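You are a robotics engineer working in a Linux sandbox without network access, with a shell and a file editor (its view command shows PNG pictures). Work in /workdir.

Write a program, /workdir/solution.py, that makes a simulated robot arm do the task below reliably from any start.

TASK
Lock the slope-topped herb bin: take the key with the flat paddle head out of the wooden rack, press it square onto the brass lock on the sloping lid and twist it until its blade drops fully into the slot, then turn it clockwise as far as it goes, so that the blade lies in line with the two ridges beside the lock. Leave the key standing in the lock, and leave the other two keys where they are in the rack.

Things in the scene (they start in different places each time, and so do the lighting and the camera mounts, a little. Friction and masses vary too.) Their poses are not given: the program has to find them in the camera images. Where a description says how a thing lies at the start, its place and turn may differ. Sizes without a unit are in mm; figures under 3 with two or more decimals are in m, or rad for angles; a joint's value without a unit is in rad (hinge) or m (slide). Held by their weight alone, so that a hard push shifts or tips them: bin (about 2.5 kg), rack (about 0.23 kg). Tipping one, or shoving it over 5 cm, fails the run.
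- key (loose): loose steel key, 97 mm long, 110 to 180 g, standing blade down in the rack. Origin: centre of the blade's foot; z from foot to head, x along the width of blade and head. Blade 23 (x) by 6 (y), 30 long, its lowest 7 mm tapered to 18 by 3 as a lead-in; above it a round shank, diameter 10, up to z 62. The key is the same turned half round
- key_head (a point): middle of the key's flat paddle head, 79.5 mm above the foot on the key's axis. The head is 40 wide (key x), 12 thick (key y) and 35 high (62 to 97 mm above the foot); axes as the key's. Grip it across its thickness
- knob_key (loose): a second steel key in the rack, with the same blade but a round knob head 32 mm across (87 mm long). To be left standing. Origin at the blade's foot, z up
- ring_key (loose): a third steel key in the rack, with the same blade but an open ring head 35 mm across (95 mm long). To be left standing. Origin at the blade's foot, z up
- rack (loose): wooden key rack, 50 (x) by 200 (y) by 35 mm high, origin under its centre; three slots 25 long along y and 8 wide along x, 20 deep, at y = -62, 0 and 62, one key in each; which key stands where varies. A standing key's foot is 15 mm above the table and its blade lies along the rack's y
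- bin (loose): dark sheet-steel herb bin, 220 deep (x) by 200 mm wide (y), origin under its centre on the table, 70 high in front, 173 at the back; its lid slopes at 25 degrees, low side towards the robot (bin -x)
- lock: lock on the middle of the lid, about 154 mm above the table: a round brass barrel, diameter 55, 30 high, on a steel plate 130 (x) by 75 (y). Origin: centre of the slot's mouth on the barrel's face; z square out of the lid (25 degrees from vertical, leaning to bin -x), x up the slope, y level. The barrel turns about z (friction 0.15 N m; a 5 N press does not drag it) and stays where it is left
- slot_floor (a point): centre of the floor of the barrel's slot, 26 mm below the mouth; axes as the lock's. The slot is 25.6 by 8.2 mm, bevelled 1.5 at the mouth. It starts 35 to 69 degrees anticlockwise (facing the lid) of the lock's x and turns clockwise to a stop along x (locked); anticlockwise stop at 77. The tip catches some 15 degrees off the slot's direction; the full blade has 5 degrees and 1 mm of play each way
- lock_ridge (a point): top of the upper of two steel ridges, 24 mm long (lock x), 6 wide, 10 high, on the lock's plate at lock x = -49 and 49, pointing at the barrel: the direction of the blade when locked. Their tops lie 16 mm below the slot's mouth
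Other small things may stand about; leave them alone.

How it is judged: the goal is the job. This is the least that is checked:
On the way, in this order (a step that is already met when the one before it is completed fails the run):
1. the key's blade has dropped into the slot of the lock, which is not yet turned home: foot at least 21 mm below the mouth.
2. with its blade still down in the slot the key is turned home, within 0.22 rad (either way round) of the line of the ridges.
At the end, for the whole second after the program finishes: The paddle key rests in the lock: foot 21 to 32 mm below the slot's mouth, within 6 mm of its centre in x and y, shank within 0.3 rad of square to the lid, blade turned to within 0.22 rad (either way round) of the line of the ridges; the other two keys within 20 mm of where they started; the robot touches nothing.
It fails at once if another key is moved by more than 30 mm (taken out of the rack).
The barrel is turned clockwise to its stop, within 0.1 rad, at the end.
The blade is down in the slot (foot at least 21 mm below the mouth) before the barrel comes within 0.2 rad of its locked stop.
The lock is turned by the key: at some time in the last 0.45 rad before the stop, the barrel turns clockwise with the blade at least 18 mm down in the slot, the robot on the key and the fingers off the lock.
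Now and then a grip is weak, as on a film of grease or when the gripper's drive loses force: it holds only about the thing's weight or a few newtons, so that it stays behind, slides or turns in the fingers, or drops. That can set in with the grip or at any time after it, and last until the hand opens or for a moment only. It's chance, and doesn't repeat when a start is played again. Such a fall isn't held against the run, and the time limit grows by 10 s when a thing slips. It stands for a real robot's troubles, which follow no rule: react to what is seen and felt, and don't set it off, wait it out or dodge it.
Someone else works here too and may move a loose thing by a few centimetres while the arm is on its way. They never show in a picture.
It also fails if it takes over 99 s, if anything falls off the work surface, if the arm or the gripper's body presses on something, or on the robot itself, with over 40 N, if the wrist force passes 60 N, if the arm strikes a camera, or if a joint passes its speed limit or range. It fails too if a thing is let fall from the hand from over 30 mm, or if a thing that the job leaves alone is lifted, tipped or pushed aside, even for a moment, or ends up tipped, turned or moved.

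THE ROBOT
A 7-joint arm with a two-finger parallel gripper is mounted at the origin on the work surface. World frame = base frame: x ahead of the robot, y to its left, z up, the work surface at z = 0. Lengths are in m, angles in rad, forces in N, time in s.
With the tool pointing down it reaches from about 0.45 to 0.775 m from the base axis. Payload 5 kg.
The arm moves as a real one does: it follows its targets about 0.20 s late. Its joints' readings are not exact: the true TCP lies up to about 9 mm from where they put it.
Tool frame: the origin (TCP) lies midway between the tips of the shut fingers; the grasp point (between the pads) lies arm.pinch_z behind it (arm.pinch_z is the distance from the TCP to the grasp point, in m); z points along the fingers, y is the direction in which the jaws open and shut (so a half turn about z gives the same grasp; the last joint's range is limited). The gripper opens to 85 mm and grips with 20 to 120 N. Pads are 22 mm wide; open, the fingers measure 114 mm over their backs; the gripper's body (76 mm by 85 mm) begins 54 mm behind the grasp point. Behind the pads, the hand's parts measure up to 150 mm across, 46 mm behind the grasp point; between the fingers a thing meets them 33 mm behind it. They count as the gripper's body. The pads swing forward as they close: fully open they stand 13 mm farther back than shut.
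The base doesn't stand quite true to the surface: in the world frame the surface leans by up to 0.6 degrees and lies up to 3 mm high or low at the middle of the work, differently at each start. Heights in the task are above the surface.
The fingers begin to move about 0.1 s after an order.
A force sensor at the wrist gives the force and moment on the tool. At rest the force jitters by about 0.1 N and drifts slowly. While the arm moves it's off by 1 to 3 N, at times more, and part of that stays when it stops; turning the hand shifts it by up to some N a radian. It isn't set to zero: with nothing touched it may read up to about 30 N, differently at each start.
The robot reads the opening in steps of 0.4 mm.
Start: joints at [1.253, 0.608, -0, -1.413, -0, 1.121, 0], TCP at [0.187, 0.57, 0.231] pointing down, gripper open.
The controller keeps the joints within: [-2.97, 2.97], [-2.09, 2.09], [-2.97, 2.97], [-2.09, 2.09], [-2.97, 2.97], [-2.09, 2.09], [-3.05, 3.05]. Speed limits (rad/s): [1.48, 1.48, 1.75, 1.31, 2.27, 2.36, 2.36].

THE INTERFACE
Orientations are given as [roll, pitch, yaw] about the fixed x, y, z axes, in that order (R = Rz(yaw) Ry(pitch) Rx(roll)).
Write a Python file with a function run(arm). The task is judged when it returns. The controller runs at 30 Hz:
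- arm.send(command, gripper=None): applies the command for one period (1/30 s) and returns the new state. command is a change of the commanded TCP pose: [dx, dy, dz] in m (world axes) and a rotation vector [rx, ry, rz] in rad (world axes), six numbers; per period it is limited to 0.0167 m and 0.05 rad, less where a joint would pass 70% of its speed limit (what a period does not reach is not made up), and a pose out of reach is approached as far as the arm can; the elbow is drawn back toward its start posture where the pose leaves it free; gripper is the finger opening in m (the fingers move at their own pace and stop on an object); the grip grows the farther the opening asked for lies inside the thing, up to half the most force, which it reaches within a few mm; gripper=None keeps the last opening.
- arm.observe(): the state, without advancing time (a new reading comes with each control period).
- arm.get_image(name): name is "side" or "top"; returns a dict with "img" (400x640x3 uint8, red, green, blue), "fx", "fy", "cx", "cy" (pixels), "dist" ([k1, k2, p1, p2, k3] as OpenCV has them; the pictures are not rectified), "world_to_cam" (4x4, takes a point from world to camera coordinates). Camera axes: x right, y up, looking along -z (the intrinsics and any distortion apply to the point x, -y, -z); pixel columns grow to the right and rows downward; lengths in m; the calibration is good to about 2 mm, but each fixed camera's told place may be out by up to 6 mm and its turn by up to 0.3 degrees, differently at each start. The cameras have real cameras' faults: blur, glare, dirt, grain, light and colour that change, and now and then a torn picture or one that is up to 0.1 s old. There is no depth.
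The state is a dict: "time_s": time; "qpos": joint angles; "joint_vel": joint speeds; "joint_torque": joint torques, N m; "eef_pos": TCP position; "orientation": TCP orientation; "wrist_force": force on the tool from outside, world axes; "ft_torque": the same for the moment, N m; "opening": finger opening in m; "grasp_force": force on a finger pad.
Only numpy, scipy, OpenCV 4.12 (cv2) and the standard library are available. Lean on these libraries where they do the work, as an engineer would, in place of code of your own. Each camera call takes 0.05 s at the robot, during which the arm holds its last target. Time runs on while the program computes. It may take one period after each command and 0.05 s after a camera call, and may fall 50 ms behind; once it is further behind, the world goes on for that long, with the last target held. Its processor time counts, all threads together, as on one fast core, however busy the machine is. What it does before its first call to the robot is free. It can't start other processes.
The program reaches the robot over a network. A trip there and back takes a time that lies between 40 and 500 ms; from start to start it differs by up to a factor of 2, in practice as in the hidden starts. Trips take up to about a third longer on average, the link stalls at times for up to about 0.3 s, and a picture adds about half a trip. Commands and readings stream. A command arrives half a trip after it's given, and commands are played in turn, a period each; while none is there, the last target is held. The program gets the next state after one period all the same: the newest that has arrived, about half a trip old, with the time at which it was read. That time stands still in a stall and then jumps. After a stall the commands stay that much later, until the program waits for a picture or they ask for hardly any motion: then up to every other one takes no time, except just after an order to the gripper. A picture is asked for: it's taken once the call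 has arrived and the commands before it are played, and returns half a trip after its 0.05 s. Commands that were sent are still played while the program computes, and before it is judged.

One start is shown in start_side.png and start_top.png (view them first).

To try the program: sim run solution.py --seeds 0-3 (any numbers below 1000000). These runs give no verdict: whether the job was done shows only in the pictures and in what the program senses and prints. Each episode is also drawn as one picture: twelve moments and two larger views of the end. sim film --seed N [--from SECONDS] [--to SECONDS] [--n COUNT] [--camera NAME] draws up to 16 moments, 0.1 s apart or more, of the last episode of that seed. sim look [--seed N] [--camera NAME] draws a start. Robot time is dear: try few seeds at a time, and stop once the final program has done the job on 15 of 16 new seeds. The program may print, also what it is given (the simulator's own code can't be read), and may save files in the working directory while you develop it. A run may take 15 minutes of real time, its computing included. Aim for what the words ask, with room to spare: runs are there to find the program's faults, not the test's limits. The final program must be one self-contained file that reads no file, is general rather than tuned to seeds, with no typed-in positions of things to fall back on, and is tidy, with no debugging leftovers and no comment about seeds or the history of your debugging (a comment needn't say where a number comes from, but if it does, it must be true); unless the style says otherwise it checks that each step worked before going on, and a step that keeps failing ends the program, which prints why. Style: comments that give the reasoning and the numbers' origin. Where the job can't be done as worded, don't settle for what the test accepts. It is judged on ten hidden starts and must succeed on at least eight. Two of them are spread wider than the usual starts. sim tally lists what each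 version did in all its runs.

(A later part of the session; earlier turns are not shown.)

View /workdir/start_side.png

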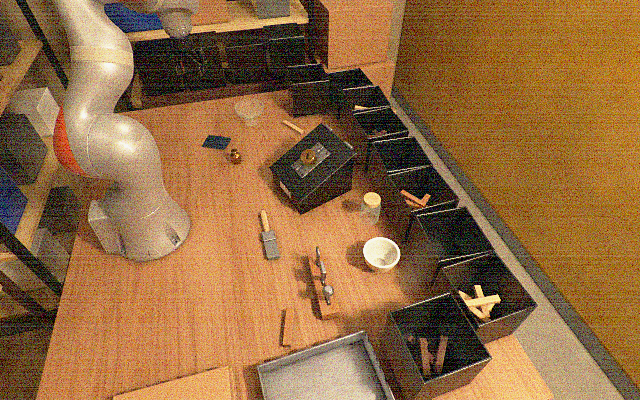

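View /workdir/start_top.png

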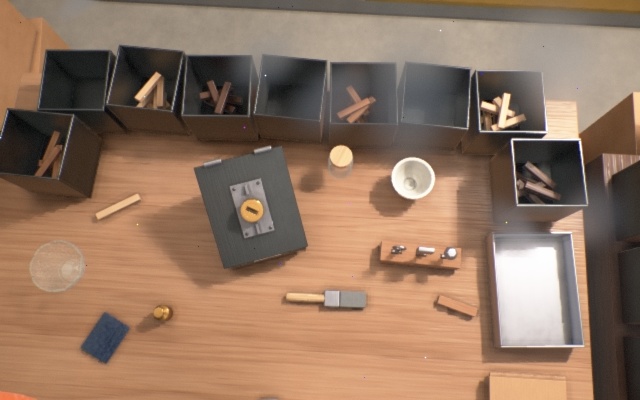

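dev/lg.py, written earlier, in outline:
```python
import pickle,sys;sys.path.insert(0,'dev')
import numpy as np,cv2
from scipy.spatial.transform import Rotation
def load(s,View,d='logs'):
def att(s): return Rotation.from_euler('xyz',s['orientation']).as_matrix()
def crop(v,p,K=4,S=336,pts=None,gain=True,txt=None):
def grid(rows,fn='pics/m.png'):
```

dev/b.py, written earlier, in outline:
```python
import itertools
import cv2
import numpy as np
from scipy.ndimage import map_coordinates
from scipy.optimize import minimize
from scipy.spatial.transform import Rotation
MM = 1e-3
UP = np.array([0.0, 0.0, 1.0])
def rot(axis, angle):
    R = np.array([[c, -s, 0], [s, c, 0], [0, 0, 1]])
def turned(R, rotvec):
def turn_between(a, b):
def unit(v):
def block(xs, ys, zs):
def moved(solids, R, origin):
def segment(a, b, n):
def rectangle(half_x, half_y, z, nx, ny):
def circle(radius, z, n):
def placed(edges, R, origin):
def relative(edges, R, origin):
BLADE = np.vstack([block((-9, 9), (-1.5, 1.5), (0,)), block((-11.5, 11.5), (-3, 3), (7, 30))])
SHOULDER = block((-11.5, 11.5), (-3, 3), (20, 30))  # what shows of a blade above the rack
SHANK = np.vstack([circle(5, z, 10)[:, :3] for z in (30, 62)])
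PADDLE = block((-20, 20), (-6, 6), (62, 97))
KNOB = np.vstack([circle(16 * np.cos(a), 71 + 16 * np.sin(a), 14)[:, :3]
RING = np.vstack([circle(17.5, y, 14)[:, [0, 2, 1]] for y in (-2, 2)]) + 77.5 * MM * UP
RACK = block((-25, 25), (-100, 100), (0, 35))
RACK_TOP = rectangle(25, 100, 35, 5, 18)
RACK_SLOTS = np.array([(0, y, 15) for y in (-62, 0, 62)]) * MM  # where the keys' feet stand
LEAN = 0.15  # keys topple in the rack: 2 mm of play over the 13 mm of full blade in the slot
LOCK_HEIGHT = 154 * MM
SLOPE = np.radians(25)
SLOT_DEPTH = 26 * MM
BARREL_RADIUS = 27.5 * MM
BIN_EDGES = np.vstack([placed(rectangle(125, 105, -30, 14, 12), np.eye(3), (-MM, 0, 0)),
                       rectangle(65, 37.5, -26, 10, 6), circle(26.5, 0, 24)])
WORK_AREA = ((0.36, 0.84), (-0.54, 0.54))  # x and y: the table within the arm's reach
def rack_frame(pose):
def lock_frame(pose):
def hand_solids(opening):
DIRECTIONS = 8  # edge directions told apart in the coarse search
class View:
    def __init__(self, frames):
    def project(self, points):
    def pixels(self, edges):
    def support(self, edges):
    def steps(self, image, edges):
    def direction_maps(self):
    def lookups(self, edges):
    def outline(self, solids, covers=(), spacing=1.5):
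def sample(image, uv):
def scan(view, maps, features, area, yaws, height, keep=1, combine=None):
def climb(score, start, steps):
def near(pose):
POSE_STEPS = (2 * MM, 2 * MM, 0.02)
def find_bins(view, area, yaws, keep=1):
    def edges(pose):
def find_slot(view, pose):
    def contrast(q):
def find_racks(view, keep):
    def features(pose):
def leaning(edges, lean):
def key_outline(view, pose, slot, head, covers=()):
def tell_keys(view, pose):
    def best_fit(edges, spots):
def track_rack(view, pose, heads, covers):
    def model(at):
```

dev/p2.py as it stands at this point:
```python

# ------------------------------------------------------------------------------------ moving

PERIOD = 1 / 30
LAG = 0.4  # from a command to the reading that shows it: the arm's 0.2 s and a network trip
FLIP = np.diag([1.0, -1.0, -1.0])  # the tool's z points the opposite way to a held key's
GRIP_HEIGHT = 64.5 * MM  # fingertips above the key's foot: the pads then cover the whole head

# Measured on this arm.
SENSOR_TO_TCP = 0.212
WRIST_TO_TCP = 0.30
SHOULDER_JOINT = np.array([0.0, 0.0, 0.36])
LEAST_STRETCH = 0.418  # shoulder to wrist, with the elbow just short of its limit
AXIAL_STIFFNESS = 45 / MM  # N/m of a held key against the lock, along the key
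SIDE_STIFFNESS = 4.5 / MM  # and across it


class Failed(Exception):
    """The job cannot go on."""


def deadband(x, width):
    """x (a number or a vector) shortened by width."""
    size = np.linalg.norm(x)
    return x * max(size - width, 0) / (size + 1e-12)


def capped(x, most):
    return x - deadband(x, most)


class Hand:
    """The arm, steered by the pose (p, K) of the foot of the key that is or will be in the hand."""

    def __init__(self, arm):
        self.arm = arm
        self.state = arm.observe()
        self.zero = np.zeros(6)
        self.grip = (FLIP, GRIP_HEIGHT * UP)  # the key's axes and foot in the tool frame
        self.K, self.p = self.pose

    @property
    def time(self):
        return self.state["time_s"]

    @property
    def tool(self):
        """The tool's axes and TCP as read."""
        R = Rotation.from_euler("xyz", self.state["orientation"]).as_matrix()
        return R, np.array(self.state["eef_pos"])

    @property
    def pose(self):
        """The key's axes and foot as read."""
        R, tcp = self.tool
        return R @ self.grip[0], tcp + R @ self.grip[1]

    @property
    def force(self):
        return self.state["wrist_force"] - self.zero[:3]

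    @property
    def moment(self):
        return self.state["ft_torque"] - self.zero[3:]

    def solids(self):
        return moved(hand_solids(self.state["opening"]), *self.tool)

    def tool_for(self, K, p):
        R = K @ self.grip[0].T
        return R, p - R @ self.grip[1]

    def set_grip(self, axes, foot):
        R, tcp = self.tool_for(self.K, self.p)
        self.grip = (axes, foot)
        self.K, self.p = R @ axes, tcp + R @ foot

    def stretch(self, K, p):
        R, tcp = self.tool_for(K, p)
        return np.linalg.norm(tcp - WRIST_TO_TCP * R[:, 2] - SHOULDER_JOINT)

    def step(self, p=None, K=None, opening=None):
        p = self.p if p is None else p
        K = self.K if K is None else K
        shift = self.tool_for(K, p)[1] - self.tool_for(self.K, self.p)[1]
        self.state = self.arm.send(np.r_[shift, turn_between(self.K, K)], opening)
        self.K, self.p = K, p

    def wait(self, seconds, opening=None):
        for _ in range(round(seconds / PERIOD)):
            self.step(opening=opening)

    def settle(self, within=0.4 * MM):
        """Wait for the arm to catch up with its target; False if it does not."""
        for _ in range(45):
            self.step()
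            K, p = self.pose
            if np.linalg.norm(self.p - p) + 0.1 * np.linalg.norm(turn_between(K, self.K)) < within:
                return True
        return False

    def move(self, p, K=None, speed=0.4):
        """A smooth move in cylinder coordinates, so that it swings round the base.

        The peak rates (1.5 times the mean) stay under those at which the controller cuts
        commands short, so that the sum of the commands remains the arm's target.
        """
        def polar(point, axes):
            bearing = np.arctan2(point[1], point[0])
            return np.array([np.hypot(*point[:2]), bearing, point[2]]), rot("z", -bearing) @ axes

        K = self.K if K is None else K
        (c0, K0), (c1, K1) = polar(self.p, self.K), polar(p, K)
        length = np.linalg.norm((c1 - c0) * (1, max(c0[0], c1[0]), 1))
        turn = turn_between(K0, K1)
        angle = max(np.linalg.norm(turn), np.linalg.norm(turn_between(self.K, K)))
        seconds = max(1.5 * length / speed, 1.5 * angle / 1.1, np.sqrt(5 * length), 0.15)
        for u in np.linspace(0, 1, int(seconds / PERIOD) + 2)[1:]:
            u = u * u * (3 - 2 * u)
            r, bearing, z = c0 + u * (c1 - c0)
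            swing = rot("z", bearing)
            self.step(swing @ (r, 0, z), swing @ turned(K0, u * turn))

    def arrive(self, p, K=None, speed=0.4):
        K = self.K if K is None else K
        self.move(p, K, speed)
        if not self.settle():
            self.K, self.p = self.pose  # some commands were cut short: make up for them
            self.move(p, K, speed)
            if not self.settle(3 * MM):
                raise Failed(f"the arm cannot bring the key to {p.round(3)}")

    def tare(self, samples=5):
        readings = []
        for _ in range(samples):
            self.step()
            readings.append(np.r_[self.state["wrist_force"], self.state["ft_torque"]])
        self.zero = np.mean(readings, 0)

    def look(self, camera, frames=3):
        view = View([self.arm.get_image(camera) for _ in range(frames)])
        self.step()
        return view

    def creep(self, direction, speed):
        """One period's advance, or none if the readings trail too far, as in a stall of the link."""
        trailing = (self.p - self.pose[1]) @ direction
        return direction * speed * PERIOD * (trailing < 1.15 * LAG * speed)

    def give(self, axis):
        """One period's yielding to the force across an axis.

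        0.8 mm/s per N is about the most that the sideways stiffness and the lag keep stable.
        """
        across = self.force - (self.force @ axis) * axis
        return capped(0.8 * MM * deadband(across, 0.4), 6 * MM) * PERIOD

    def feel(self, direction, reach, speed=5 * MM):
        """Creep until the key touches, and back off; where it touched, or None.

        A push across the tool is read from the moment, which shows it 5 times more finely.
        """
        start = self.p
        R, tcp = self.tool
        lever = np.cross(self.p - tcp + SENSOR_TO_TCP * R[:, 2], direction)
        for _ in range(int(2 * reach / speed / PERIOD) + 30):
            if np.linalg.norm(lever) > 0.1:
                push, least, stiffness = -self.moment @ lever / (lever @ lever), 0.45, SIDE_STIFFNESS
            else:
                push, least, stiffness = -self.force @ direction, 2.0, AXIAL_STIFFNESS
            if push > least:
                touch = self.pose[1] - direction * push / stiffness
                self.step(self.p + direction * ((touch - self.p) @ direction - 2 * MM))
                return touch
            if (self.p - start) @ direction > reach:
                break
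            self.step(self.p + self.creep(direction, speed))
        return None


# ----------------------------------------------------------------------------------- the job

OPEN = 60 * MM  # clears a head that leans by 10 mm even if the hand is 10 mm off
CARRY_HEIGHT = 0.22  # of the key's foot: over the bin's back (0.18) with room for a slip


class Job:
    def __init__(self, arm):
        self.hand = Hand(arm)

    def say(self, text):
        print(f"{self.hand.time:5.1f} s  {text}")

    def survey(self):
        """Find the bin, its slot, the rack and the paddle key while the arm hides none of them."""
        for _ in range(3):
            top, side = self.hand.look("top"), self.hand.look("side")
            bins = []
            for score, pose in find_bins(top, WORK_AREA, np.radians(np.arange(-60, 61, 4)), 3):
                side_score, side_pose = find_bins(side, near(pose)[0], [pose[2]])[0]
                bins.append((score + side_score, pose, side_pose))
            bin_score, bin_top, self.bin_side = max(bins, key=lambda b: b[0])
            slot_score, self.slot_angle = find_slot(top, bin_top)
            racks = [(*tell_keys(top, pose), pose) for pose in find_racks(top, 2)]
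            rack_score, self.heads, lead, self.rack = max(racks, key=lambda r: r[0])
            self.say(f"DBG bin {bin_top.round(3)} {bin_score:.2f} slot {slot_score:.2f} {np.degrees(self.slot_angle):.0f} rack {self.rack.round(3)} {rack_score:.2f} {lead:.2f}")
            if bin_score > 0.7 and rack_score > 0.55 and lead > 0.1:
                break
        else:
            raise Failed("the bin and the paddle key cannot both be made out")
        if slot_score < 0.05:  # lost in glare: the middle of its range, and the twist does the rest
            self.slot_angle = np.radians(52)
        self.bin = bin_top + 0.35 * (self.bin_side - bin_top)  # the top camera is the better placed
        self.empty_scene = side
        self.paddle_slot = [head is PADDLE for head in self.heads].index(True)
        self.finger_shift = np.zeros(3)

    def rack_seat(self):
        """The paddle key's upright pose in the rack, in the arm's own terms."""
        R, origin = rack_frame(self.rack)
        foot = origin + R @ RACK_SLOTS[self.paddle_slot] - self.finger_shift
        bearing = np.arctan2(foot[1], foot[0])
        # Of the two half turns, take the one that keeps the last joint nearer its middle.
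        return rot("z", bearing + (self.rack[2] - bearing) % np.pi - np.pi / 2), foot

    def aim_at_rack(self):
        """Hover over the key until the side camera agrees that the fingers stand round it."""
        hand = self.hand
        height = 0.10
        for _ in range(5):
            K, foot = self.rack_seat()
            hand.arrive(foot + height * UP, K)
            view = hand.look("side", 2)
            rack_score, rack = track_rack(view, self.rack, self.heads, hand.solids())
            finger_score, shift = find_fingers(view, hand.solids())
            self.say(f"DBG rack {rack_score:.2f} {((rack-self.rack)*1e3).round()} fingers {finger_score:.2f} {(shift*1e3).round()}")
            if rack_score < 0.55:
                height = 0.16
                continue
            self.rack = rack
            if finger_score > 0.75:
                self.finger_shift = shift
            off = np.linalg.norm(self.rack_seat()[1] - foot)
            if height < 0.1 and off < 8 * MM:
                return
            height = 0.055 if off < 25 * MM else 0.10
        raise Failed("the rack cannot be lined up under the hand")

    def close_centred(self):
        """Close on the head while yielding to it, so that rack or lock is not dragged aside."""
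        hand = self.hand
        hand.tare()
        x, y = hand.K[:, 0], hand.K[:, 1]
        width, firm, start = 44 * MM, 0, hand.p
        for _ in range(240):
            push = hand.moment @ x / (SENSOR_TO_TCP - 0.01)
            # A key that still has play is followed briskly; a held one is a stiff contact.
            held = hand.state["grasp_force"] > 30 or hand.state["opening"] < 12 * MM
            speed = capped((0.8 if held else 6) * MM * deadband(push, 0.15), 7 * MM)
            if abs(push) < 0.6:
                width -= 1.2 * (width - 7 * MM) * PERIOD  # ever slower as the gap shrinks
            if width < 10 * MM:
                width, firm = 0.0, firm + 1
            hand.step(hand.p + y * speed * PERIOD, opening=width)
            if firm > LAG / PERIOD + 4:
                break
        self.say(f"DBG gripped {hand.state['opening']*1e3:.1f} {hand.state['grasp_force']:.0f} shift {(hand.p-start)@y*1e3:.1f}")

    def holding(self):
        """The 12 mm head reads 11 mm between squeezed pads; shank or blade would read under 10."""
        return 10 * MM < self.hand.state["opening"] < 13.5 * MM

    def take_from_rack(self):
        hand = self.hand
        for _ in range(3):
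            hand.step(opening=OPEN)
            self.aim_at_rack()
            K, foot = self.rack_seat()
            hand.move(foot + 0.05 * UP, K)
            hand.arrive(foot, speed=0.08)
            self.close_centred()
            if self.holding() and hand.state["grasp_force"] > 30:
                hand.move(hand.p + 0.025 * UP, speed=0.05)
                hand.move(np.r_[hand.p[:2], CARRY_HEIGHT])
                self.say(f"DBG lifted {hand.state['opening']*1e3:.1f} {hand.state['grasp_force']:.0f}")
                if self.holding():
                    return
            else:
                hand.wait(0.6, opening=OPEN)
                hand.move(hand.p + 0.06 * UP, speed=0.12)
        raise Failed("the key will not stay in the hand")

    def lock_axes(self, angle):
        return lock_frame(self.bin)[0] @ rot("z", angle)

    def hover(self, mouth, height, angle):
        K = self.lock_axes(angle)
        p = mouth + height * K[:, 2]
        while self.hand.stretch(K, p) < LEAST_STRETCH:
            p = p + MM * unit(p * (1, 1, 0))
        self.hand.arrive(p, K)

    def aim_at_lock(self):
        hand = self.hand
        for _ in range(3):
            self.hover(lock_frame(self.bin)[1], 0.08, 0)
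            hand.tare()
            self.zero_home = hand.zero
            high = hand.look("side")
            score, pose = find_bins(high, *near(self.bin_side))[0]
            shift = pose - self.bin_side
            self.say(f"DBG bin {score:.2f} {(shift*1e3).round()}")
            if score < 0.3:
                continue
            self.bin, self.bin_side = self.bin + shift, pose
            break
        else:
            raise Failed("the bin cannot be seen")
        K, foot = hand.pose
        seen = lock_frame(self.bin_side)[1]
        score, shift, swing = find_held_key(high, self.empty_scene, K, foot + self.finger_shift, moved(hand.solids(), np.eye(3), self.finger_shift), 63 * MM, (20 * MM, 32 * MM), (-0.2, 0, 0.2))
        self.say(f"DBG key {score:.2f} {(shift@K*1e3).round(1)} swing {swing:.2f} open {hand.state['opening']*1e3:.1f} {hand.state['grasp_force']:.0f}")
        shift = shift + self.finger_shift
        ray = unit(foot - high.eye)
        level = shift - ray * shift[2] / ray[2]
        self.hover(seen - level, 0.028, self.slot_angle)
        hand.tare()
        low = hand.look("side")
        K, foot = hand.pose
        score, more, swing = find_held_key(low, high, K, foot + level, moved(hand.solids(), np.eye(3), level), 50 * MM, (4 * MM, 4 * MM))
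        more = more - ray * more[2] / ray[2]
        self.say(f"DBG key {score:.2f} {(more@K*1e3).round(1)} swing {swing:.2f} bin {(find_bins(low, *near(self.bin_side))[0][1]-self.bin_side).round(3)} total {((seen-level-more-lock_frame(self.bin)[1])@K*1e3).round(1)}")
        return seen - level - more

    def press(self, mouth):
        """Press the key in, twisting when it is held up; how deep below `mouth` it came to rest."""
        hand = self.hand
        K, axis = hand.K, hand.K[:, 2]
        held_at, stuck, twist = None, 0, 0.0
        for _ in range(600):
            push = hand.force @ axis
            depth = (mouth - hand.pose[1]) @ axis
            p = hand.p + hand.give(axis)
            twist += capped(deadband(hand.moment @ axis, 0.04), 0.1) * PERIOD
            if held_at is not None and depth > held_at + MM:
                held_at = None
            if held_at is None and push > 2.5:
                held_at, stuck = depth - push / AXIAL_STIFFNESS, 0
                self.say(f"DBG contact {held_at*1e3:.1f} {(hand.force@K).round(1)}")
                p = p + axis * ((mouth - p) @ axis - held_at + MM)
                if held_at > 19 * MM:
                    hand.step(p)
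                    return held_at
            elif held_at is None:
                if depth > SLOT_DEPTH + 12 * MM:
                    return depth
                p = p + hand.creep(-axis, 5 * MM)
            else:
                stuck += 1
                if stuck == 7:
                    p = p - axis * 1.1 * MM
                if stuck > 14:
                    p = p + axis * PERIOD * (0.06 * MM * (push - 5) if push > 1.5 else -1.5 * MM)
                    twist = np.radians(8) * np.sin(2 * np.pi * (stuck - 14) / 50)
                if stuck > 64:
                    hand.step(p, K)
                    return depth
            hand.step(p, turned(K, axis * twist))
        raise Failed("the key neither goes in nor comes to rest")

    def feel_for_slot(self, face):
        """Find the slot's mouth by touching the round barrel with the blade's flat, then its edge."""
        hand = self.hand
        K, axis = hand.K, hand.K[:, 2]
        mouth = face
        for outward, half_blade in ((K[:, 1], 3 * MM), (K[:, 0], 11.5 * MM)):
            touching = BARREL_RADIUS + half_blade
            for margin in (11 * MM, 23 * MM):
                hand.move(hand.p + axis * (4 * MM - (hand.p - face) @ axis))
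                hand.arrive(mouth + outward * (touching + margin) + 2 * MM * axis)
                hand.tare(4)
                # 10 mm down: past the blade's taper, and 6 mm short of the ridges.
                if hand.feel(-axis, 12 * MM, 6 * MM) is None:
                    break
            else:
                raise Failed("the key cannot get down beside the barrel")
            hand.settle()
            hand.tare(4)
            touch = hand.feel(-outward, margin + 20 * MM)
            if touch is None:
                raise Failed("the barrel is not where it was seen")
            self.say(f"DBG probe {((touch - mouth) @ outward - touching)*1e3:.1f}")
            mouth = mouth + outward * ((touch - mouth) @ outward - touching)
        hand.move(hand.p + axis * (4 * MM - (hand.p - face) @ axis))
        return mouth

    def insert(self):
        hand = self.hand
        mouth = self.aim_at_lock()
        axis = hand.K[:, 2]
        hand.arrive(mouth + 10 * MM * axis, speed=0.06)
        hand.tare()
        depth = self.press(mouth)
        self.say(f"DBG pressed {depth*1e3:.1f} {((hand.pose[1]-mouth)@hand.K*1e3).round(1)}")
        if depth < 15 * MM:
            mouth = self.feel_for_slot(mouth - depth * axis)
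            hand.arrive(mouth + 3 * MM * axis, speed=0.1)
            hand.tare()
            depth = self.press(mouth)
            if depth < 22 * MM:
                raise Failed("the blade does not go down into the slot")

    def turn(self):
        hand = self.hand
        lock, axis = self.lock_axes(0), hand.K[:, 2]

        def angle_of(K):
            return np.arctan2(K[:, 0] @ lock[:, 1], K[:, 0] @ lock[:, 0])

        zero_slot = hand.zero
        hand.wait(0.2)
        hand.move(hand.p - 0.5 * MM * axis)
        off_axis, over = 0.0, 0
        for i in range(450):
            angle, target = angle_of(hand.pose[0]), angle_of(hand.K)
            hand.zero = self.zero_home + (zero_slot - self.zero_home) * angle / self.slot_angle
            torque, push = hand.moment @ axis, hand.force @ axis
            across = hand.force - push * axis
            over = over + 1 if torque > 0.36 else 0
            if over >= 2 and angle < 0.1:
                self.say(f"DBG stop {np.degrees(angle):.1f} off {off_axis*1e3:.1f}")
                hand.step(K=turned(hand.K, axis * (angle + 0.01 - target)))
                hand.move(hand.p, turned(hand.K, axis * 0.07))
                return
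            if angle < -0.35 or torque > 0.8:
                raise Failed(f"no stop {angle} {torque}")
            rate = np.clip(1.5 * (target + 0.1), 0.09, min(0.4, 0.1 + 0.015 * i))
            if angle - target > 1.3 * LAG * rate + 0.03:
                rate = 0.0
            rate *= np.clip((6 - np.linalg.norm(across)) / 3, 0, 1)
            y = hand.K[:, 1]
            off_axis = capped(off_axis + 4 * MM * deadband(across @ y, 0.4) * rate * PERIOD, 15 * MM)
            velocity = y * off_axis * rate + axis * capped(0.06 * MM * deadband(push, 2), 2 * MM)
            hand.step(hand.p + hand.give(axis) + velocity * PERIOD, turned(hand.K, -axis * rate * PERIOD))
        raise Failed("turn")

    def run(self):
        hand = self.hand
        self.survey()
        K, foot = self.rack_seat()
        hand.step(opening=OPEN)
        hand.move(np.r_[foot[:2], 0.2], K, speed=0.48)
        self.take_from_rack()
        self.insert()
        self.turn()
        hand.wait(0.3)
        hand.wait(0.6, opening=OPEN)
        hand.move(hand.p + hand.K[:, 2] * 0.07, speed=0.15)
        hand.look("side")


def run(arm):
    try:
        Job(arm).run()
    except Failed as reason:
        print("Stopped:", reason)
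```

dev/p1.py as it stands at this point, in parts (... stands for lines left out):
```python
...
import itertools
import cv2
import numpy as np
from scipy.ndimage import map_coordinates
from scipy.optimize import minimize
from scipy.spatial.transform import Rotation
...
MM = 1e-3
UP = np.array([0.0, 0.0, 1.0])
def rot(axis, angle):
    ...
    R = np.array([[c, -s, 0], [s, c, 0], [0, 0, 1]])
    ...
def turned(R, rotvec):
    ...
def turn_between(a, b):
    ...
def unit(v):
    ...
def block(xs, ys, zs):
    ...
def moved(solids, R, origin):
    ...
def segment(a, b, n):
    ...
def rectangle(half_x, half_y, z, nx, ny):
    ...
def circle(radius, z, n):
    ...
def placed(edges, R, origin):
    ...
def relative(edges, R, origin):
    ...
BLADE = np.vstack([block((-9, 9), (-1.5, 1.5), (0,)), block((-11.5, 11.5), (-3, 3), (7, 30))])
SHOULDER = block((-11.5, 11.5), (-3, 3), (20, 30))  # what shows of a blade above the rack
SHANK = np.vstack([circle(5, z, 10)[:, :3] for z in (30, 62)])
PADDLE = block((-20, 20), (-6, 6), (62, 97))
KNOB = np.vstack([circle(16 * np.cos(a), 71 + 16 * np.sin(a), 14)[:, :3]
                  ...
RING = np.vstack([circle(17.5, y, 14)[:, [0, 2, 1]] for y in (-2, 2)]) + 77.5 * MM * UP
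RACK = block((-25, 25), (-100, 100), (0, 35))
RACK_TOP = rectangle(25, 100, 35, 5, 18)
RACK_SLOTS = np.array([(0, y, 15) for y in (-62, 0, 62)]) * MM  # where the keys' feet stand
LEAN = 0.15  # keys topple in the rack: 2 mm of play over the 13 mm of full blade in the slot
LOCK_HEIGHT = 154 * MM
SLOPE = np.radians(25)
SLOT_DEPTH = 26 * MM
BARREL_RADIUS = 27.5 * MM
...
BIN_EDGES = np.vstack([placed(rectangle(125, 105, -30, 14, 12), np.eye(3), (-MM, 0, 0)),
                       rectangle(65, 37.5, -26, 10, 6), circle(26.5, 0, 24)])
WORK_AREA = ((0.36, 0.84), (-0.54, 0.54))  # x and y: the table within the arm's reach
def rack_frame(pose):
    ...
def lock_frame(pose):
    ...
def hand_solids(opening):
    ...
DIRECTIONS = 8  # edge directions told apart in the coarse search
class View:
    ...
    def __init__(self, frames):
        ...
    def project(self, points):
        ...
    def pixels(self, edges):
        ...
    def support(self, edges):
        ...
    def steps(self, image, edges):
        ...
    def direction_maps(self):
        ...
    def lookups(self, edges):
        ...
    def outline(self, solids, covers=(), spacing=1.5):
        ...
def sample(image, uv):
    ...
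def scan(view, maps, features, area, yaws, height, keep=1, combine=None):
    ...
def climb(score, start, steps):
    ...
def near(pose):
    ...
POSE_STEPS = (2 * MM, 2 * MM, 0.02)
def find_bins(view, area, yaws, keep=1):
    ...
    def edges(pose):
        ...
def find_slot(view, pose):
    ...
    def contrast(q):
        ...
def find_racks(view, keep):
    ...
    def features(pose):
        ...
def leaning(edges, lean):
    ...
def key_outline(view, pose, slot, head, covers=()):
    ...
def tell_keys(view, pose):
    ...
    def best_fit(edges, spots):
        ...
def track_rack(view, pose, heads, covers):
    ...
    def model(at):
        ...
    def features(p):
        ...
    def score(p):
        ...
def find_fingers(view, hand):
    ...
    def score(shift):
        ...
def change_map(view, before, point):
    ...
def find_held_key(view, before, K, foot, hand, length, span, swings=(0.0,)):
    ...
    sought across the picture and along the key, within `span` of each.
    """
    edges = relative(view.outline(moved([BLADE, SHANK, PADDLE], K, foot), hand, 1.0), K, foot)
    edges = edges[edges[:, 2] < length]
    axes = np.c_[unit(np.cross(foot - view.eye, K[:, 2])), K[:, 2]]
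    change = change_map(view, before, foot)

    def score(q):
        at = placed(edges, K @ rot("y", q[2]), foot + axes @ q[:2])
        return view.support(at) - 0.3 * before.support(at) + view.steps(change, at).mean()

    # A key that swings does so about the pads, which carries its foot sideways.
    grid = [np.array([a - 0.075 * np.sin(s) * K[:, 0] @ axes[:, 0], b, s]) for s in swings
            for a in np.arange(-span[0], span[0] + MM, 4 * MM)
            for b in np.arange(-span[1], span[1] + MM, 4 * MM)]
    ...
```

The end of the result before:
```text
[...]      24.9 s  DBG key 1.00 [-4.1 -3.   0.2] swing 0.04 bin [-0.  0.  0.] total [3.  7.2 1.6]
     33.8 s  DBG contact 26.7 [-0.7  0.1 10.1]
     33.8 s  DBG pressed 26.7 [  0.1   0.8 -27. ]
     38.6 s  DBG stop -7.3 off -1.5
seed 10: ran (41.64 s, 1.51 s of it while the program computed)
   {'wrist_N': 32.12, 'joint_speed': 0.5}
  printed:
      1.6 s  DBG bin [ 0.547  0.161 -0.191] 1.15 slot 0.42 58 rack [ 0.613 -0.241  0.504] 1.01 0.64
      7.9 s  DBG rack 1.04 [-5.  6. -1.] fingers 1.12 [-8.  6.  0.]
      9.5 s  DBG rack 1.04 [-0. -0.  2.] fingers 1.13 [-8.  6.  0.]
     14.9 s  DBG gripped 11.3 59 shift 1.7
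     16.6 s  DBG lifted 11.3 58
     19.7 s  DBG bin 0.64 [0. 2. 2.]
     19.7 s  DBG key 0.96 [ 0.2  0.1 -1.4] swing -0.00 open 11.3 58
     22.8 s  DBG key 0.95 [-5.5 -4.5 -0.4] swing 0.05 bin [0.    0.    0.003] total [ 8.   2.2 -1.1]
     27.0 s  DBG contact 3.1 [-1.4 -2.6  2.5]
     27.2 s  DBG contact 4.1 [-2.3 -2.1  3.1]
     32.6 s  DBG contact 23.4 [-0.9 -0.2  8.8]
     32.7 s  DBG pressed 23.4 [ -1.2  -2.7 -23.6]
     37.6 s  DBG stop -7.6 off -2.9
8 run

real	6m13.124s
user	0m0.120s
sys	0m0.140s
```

```bash
cd /workdir; cat > dev/t11.py <<'E'
from lg import *;from b import *
rows=[]
for s in range(3,11):
    log,P=load(s,View);row=[]
    (_,s1,hi),(_,s2,lo)=[p for p in P if p[1]['tag']=='aim_at_lock' or p[1]['tag']=='hover'][:2]
    def pose(st): R=att(st);return R@FLIP,st['eef_pos']+R[:,2]*GRIP_HEIGHT,moved(hand_solids(.0113),R,st['eef_pos'])
    K,foot,H=pose(s1);sc,sh,sw=find_held_key(hi,P[1][2],K,foot,H,.063,(.024,.032));ray=unit(foot-hi.eye);lev=sh-ray*sh[2]/ray[2]
    row.append(crop(hi,foot+K[:,2]*.03,7,329,hi.outline(moved([BLADE,SHANK,PADDLE],K,foot+lev),moved(H,np.eye(3),lev),1)))
    K,foot,H=pose(s2);H=moved(H,np.eye(3),lev)
    for bg in(hi,P[1][2]):
      for L in(.05,.063):
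        sc,m,sw=find_held_key(lo,bg,K,foot+lev,H,L,(.004,.004));print(s,'%.2f'%sc,(m-ray*m[2]/ray[2])@K*1e3,'%.2f'%sw,end=' | ')
    print()
    row.append(crop(lo,foot+K[:,2]*.03,7,329,lo.outline(moved([BLADE,SHANK,PADDLE],K,foot+lev),H,1)))
    lo.img=np.repeat(change_map(lo,hi,foot)[...,None]*255,3,2);row.append(crop(lo,foot+K[:,2]*.03,7,329))
    rows.append(row)
grid([rows[i]+rows[i+1] for i in(0,2,4,6)])
E
python3 dev/t11.py
```

View /workdir/pics/m.png

```text
3 0.76 [-5.44 -9.   -2.33] -0.03 | 3 0.73 [-8.6  -9.8  -1.91] 0.05 | 3 0.57 [-1.86 -6.58 -2.21] -0.05 | 3 0.66 [-2.61 -6.84 -2.13] -0.02 | 
4 0.73 [-3.84 -6.89 -0.54] 0.04 | 4 0.65 [-3.14 -5.81 -0.49] 0.02 | 4 0.72 [-2.72 -7.3  -1.07] 0.01 | 4 0.66 [-2.11 -5.28 -0.72] 0.00 | 
5 1.18 [ 3.39 -3.83 -2.38] -0.13 | 5 1.10 [ 2.76 -2.98 -1.89] -0.06 | 5 1.11 [ 3.01 -3.54 -2.16] -0.11 | 5 1.05 [ 2.11 -2.81 -1.62] -0.03 | 
6 1.08 [-9.25 -4.23 -0.27] 0.08 | 6 1.01 [-9.72 -4.19 -0.17] 0.13 | 6 0.92 [-7.39 -3.7  -0.35] 0.04 | 6 0.92 [-9.55 -4.14 -0.17] 0.16 | 
7 0.99 [ 1.37 -5.24 -1.96] -0.06 | 7 0.91 [ 1.35 -5.26 -1.96] -0.06 | 7 0.97 [ 1.45 -5.05 -1.94] -0.06 | 7 0.92 [ 0.59 -4.3  -1.41] -0.01 | 
8 0.98 [-8.45 -8.   -0.55] 0.12 | 8 0.95 [-7.59 -8.19 -0.86] 0.07 | 8 0.98 [-8.4  -7.97 -0.55] 0.11 | 8 0.97 [-7.86 -8.01 -0.72] 0.08 | 
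9 1.00 [-4.22 -3.51  0.05] 0.04 | 9 0.99 [-4.71 -3.65  0.14] 0.05 | 9 1.00 [-3.87 -2.45  0.31] 0.06 | 9 1.00 [-4.24 -3.31  0.12] 0.04 | 
10 0.95 [-5.61 -5.18 -0.66] 0.05 | 10 0.90 [-5.61 -5.22 -0.68] 0.05 | 10 0.77 [-7.61 -5.78 -0.41] 0.10 | 10 0.78 [-8.94 -6.57 -0.4 ] 0.12 |
```

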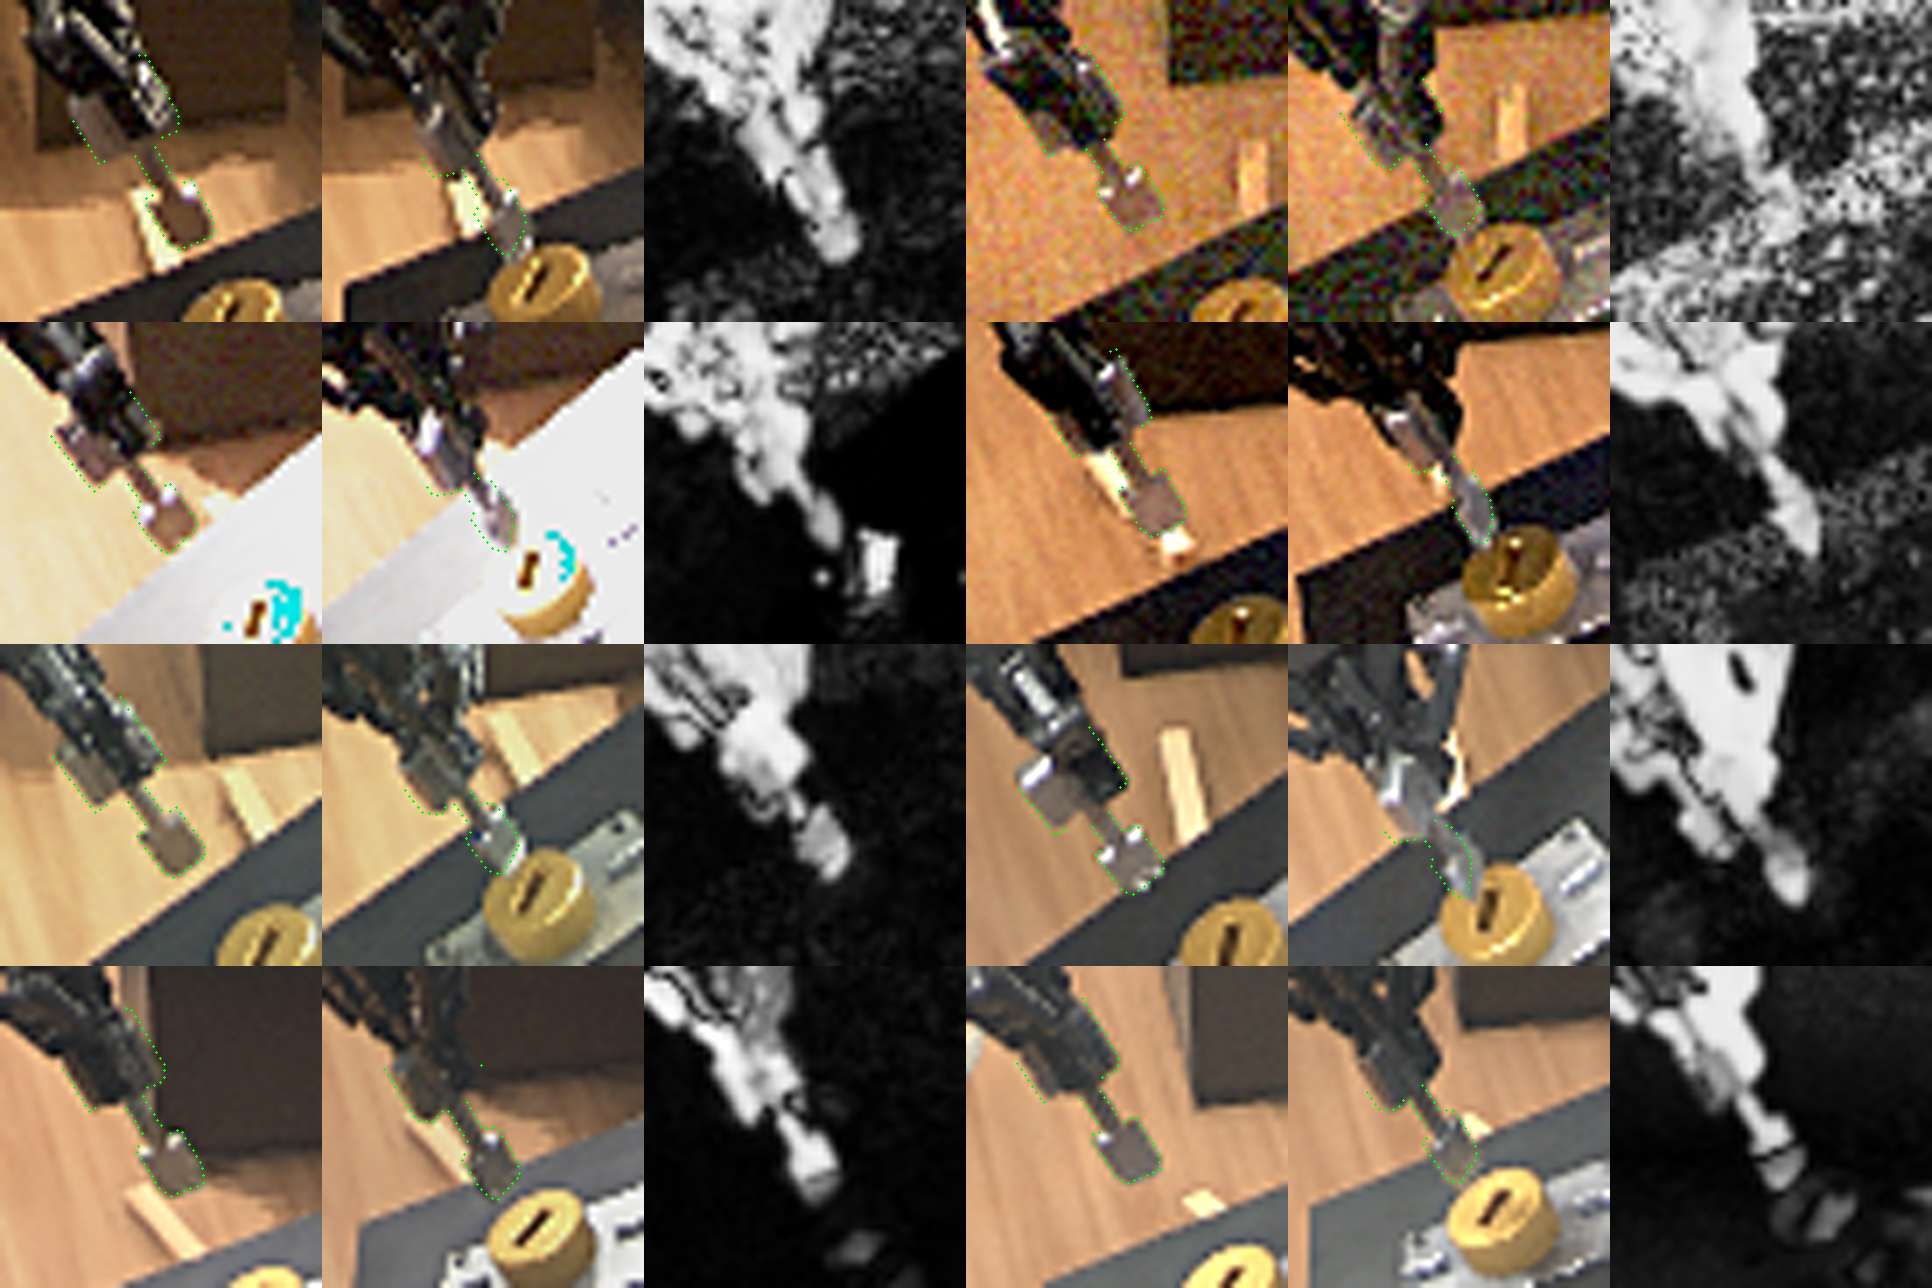

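```bash
cd /workdir; python3 - <<'E'
s=open('dev/p1.py').read()
s=s.replace('''    def score(q):
        at = placed(edges, K @ rot("y", q[2]), foot + axes @ q[:2])
''','''    def score(q):
        at = placed(edges, K @ rot("y", q[2]) if len(swings) > 1 else K, foot + axes @ q[:2])
''')
open('dev/p1.py','w').write(s)
E
cat dev/p1.py dev/p2.py > dev/b.py
cat > dev/t12.py <<'E'
from lg import *;from b import *
for s in range(3,11):
    log,P=load(s,View)
    (_,s1,hi),(_,s2,lo)=[p for p in P if p[1]['tag']=='aim_at_lock' or p[1]['tag']=='hover'][:2]
    def pose(st): R=att(st);return R@FLIP,st['eef_pos']+R[:,2]*GRIP_HEIGHT,moved(hand_solids(.0113),R,st['eef_pos'])
    T=[x for x in log if x['tag']=='turn'];Ka,fa,_=pose(T[45]);Kb,fb,_=pose(T[-12]);ox=np.linalg.lstsq((Ka-Kb)[:,:2],fb-fa,rcond=None)[0]
    Kt,ft,_=pose(T[12]);ft=fa+Ka[:,:2]@ox-Kt[:,:2]@ox;ft+=Kt[:,2]*((pose(T[12])[1]-ft)@Kt[:,2]);true=ft+Kt[:,2]*.0255
    b=find_bins(P[0][2],WORK_AREA,np.radians(np.arange(-60,61,4)),3);b=max(b,key=lambda x:x[0])[1];B=[find_bins(v,*near(b))[0][1] for v in(hi,lo)]
    K,foot,H=pose(s1);sc,sh,sw=find_held_key(hi,P[1][2],K,foot,H,.063,(.024,.032));ray=unit(foot-hi.eye);lev=sh-ray*sh[2]/ray[2]
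    K,foot,H=pose(s2);H=moved(H,np.eye(3),lev);print(s,'ox',ox*1e3,end=' ')
    ray=unit(foot-hi.eye);sc,m,sw=find_held_key(lo,hi,K,foot+lev,H,.05,(.004,.004));m=m-ray*m[2]/ray[2]
    for est in(lock_frame(B[0])[1]-lev,lock_frame(B[1])[1]-lev-m):
        e=true-est;print('err',e@K*1e3,'after touch',((e-ray*(e@K[:,2])/(ray@K[:,2]))@K*1e3)[:2],end=' | ')
    print()
E
python3 dev/t12.py
```

```text
3 ox [-6.11  0.45] err [-1.57  4.48  7.07] after touch [ 5.85 12.1 ] | err [-7.38 -4.73  4.74] after touch [-2.4   0.38] | 
4 ox [-2.33  0.27] err [4.22 5.59 1.04] after touch [4.79 6.82] | err [ 2.74 -0.04 -0.01] after touch [ 2.73 -0.06] | 
5 ox [-5.78  0.34] err [-2.22  1.95  8.15] after touch [4.35 7.24] | err [-1.59 -1.04  6.96] after touch [4.02 3.47] | 
6 ox [0.43 0.13] err [4.6  1.5  0.85] after touch [5.53 2.09] | err [-1.05 -1.24  0.63] after touch [-0.37 -0.81] | 
7 ox [-3.99 -0.98] err [-1.61 -0.74  6.45] after touch [2.66 5.32] | err [-2.66 -6.81  5.17] after touch [ 0.77 -1.96] | 
8 ox [-6.78 -0.05] err [2.63 5.96 4.  ] after touch [5.77 8.26] | err [-1.93 -0.74  2.82] after touch [0.29 0.87] | 
9 ox [-1.83  0.31] err [ 3.43  4.79 -0.51] after touch [3.04 4.06] | err [ 1.17  0.99 -1.16] after touch [ 0.28 -0.67] | 
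10 ox [-4.26  0.18] err [4.15 1.86 2.79] after touch [6.79 5.13] | err [ 0.47 -1.9   2.21] after touch [2.56 0.69] |
```

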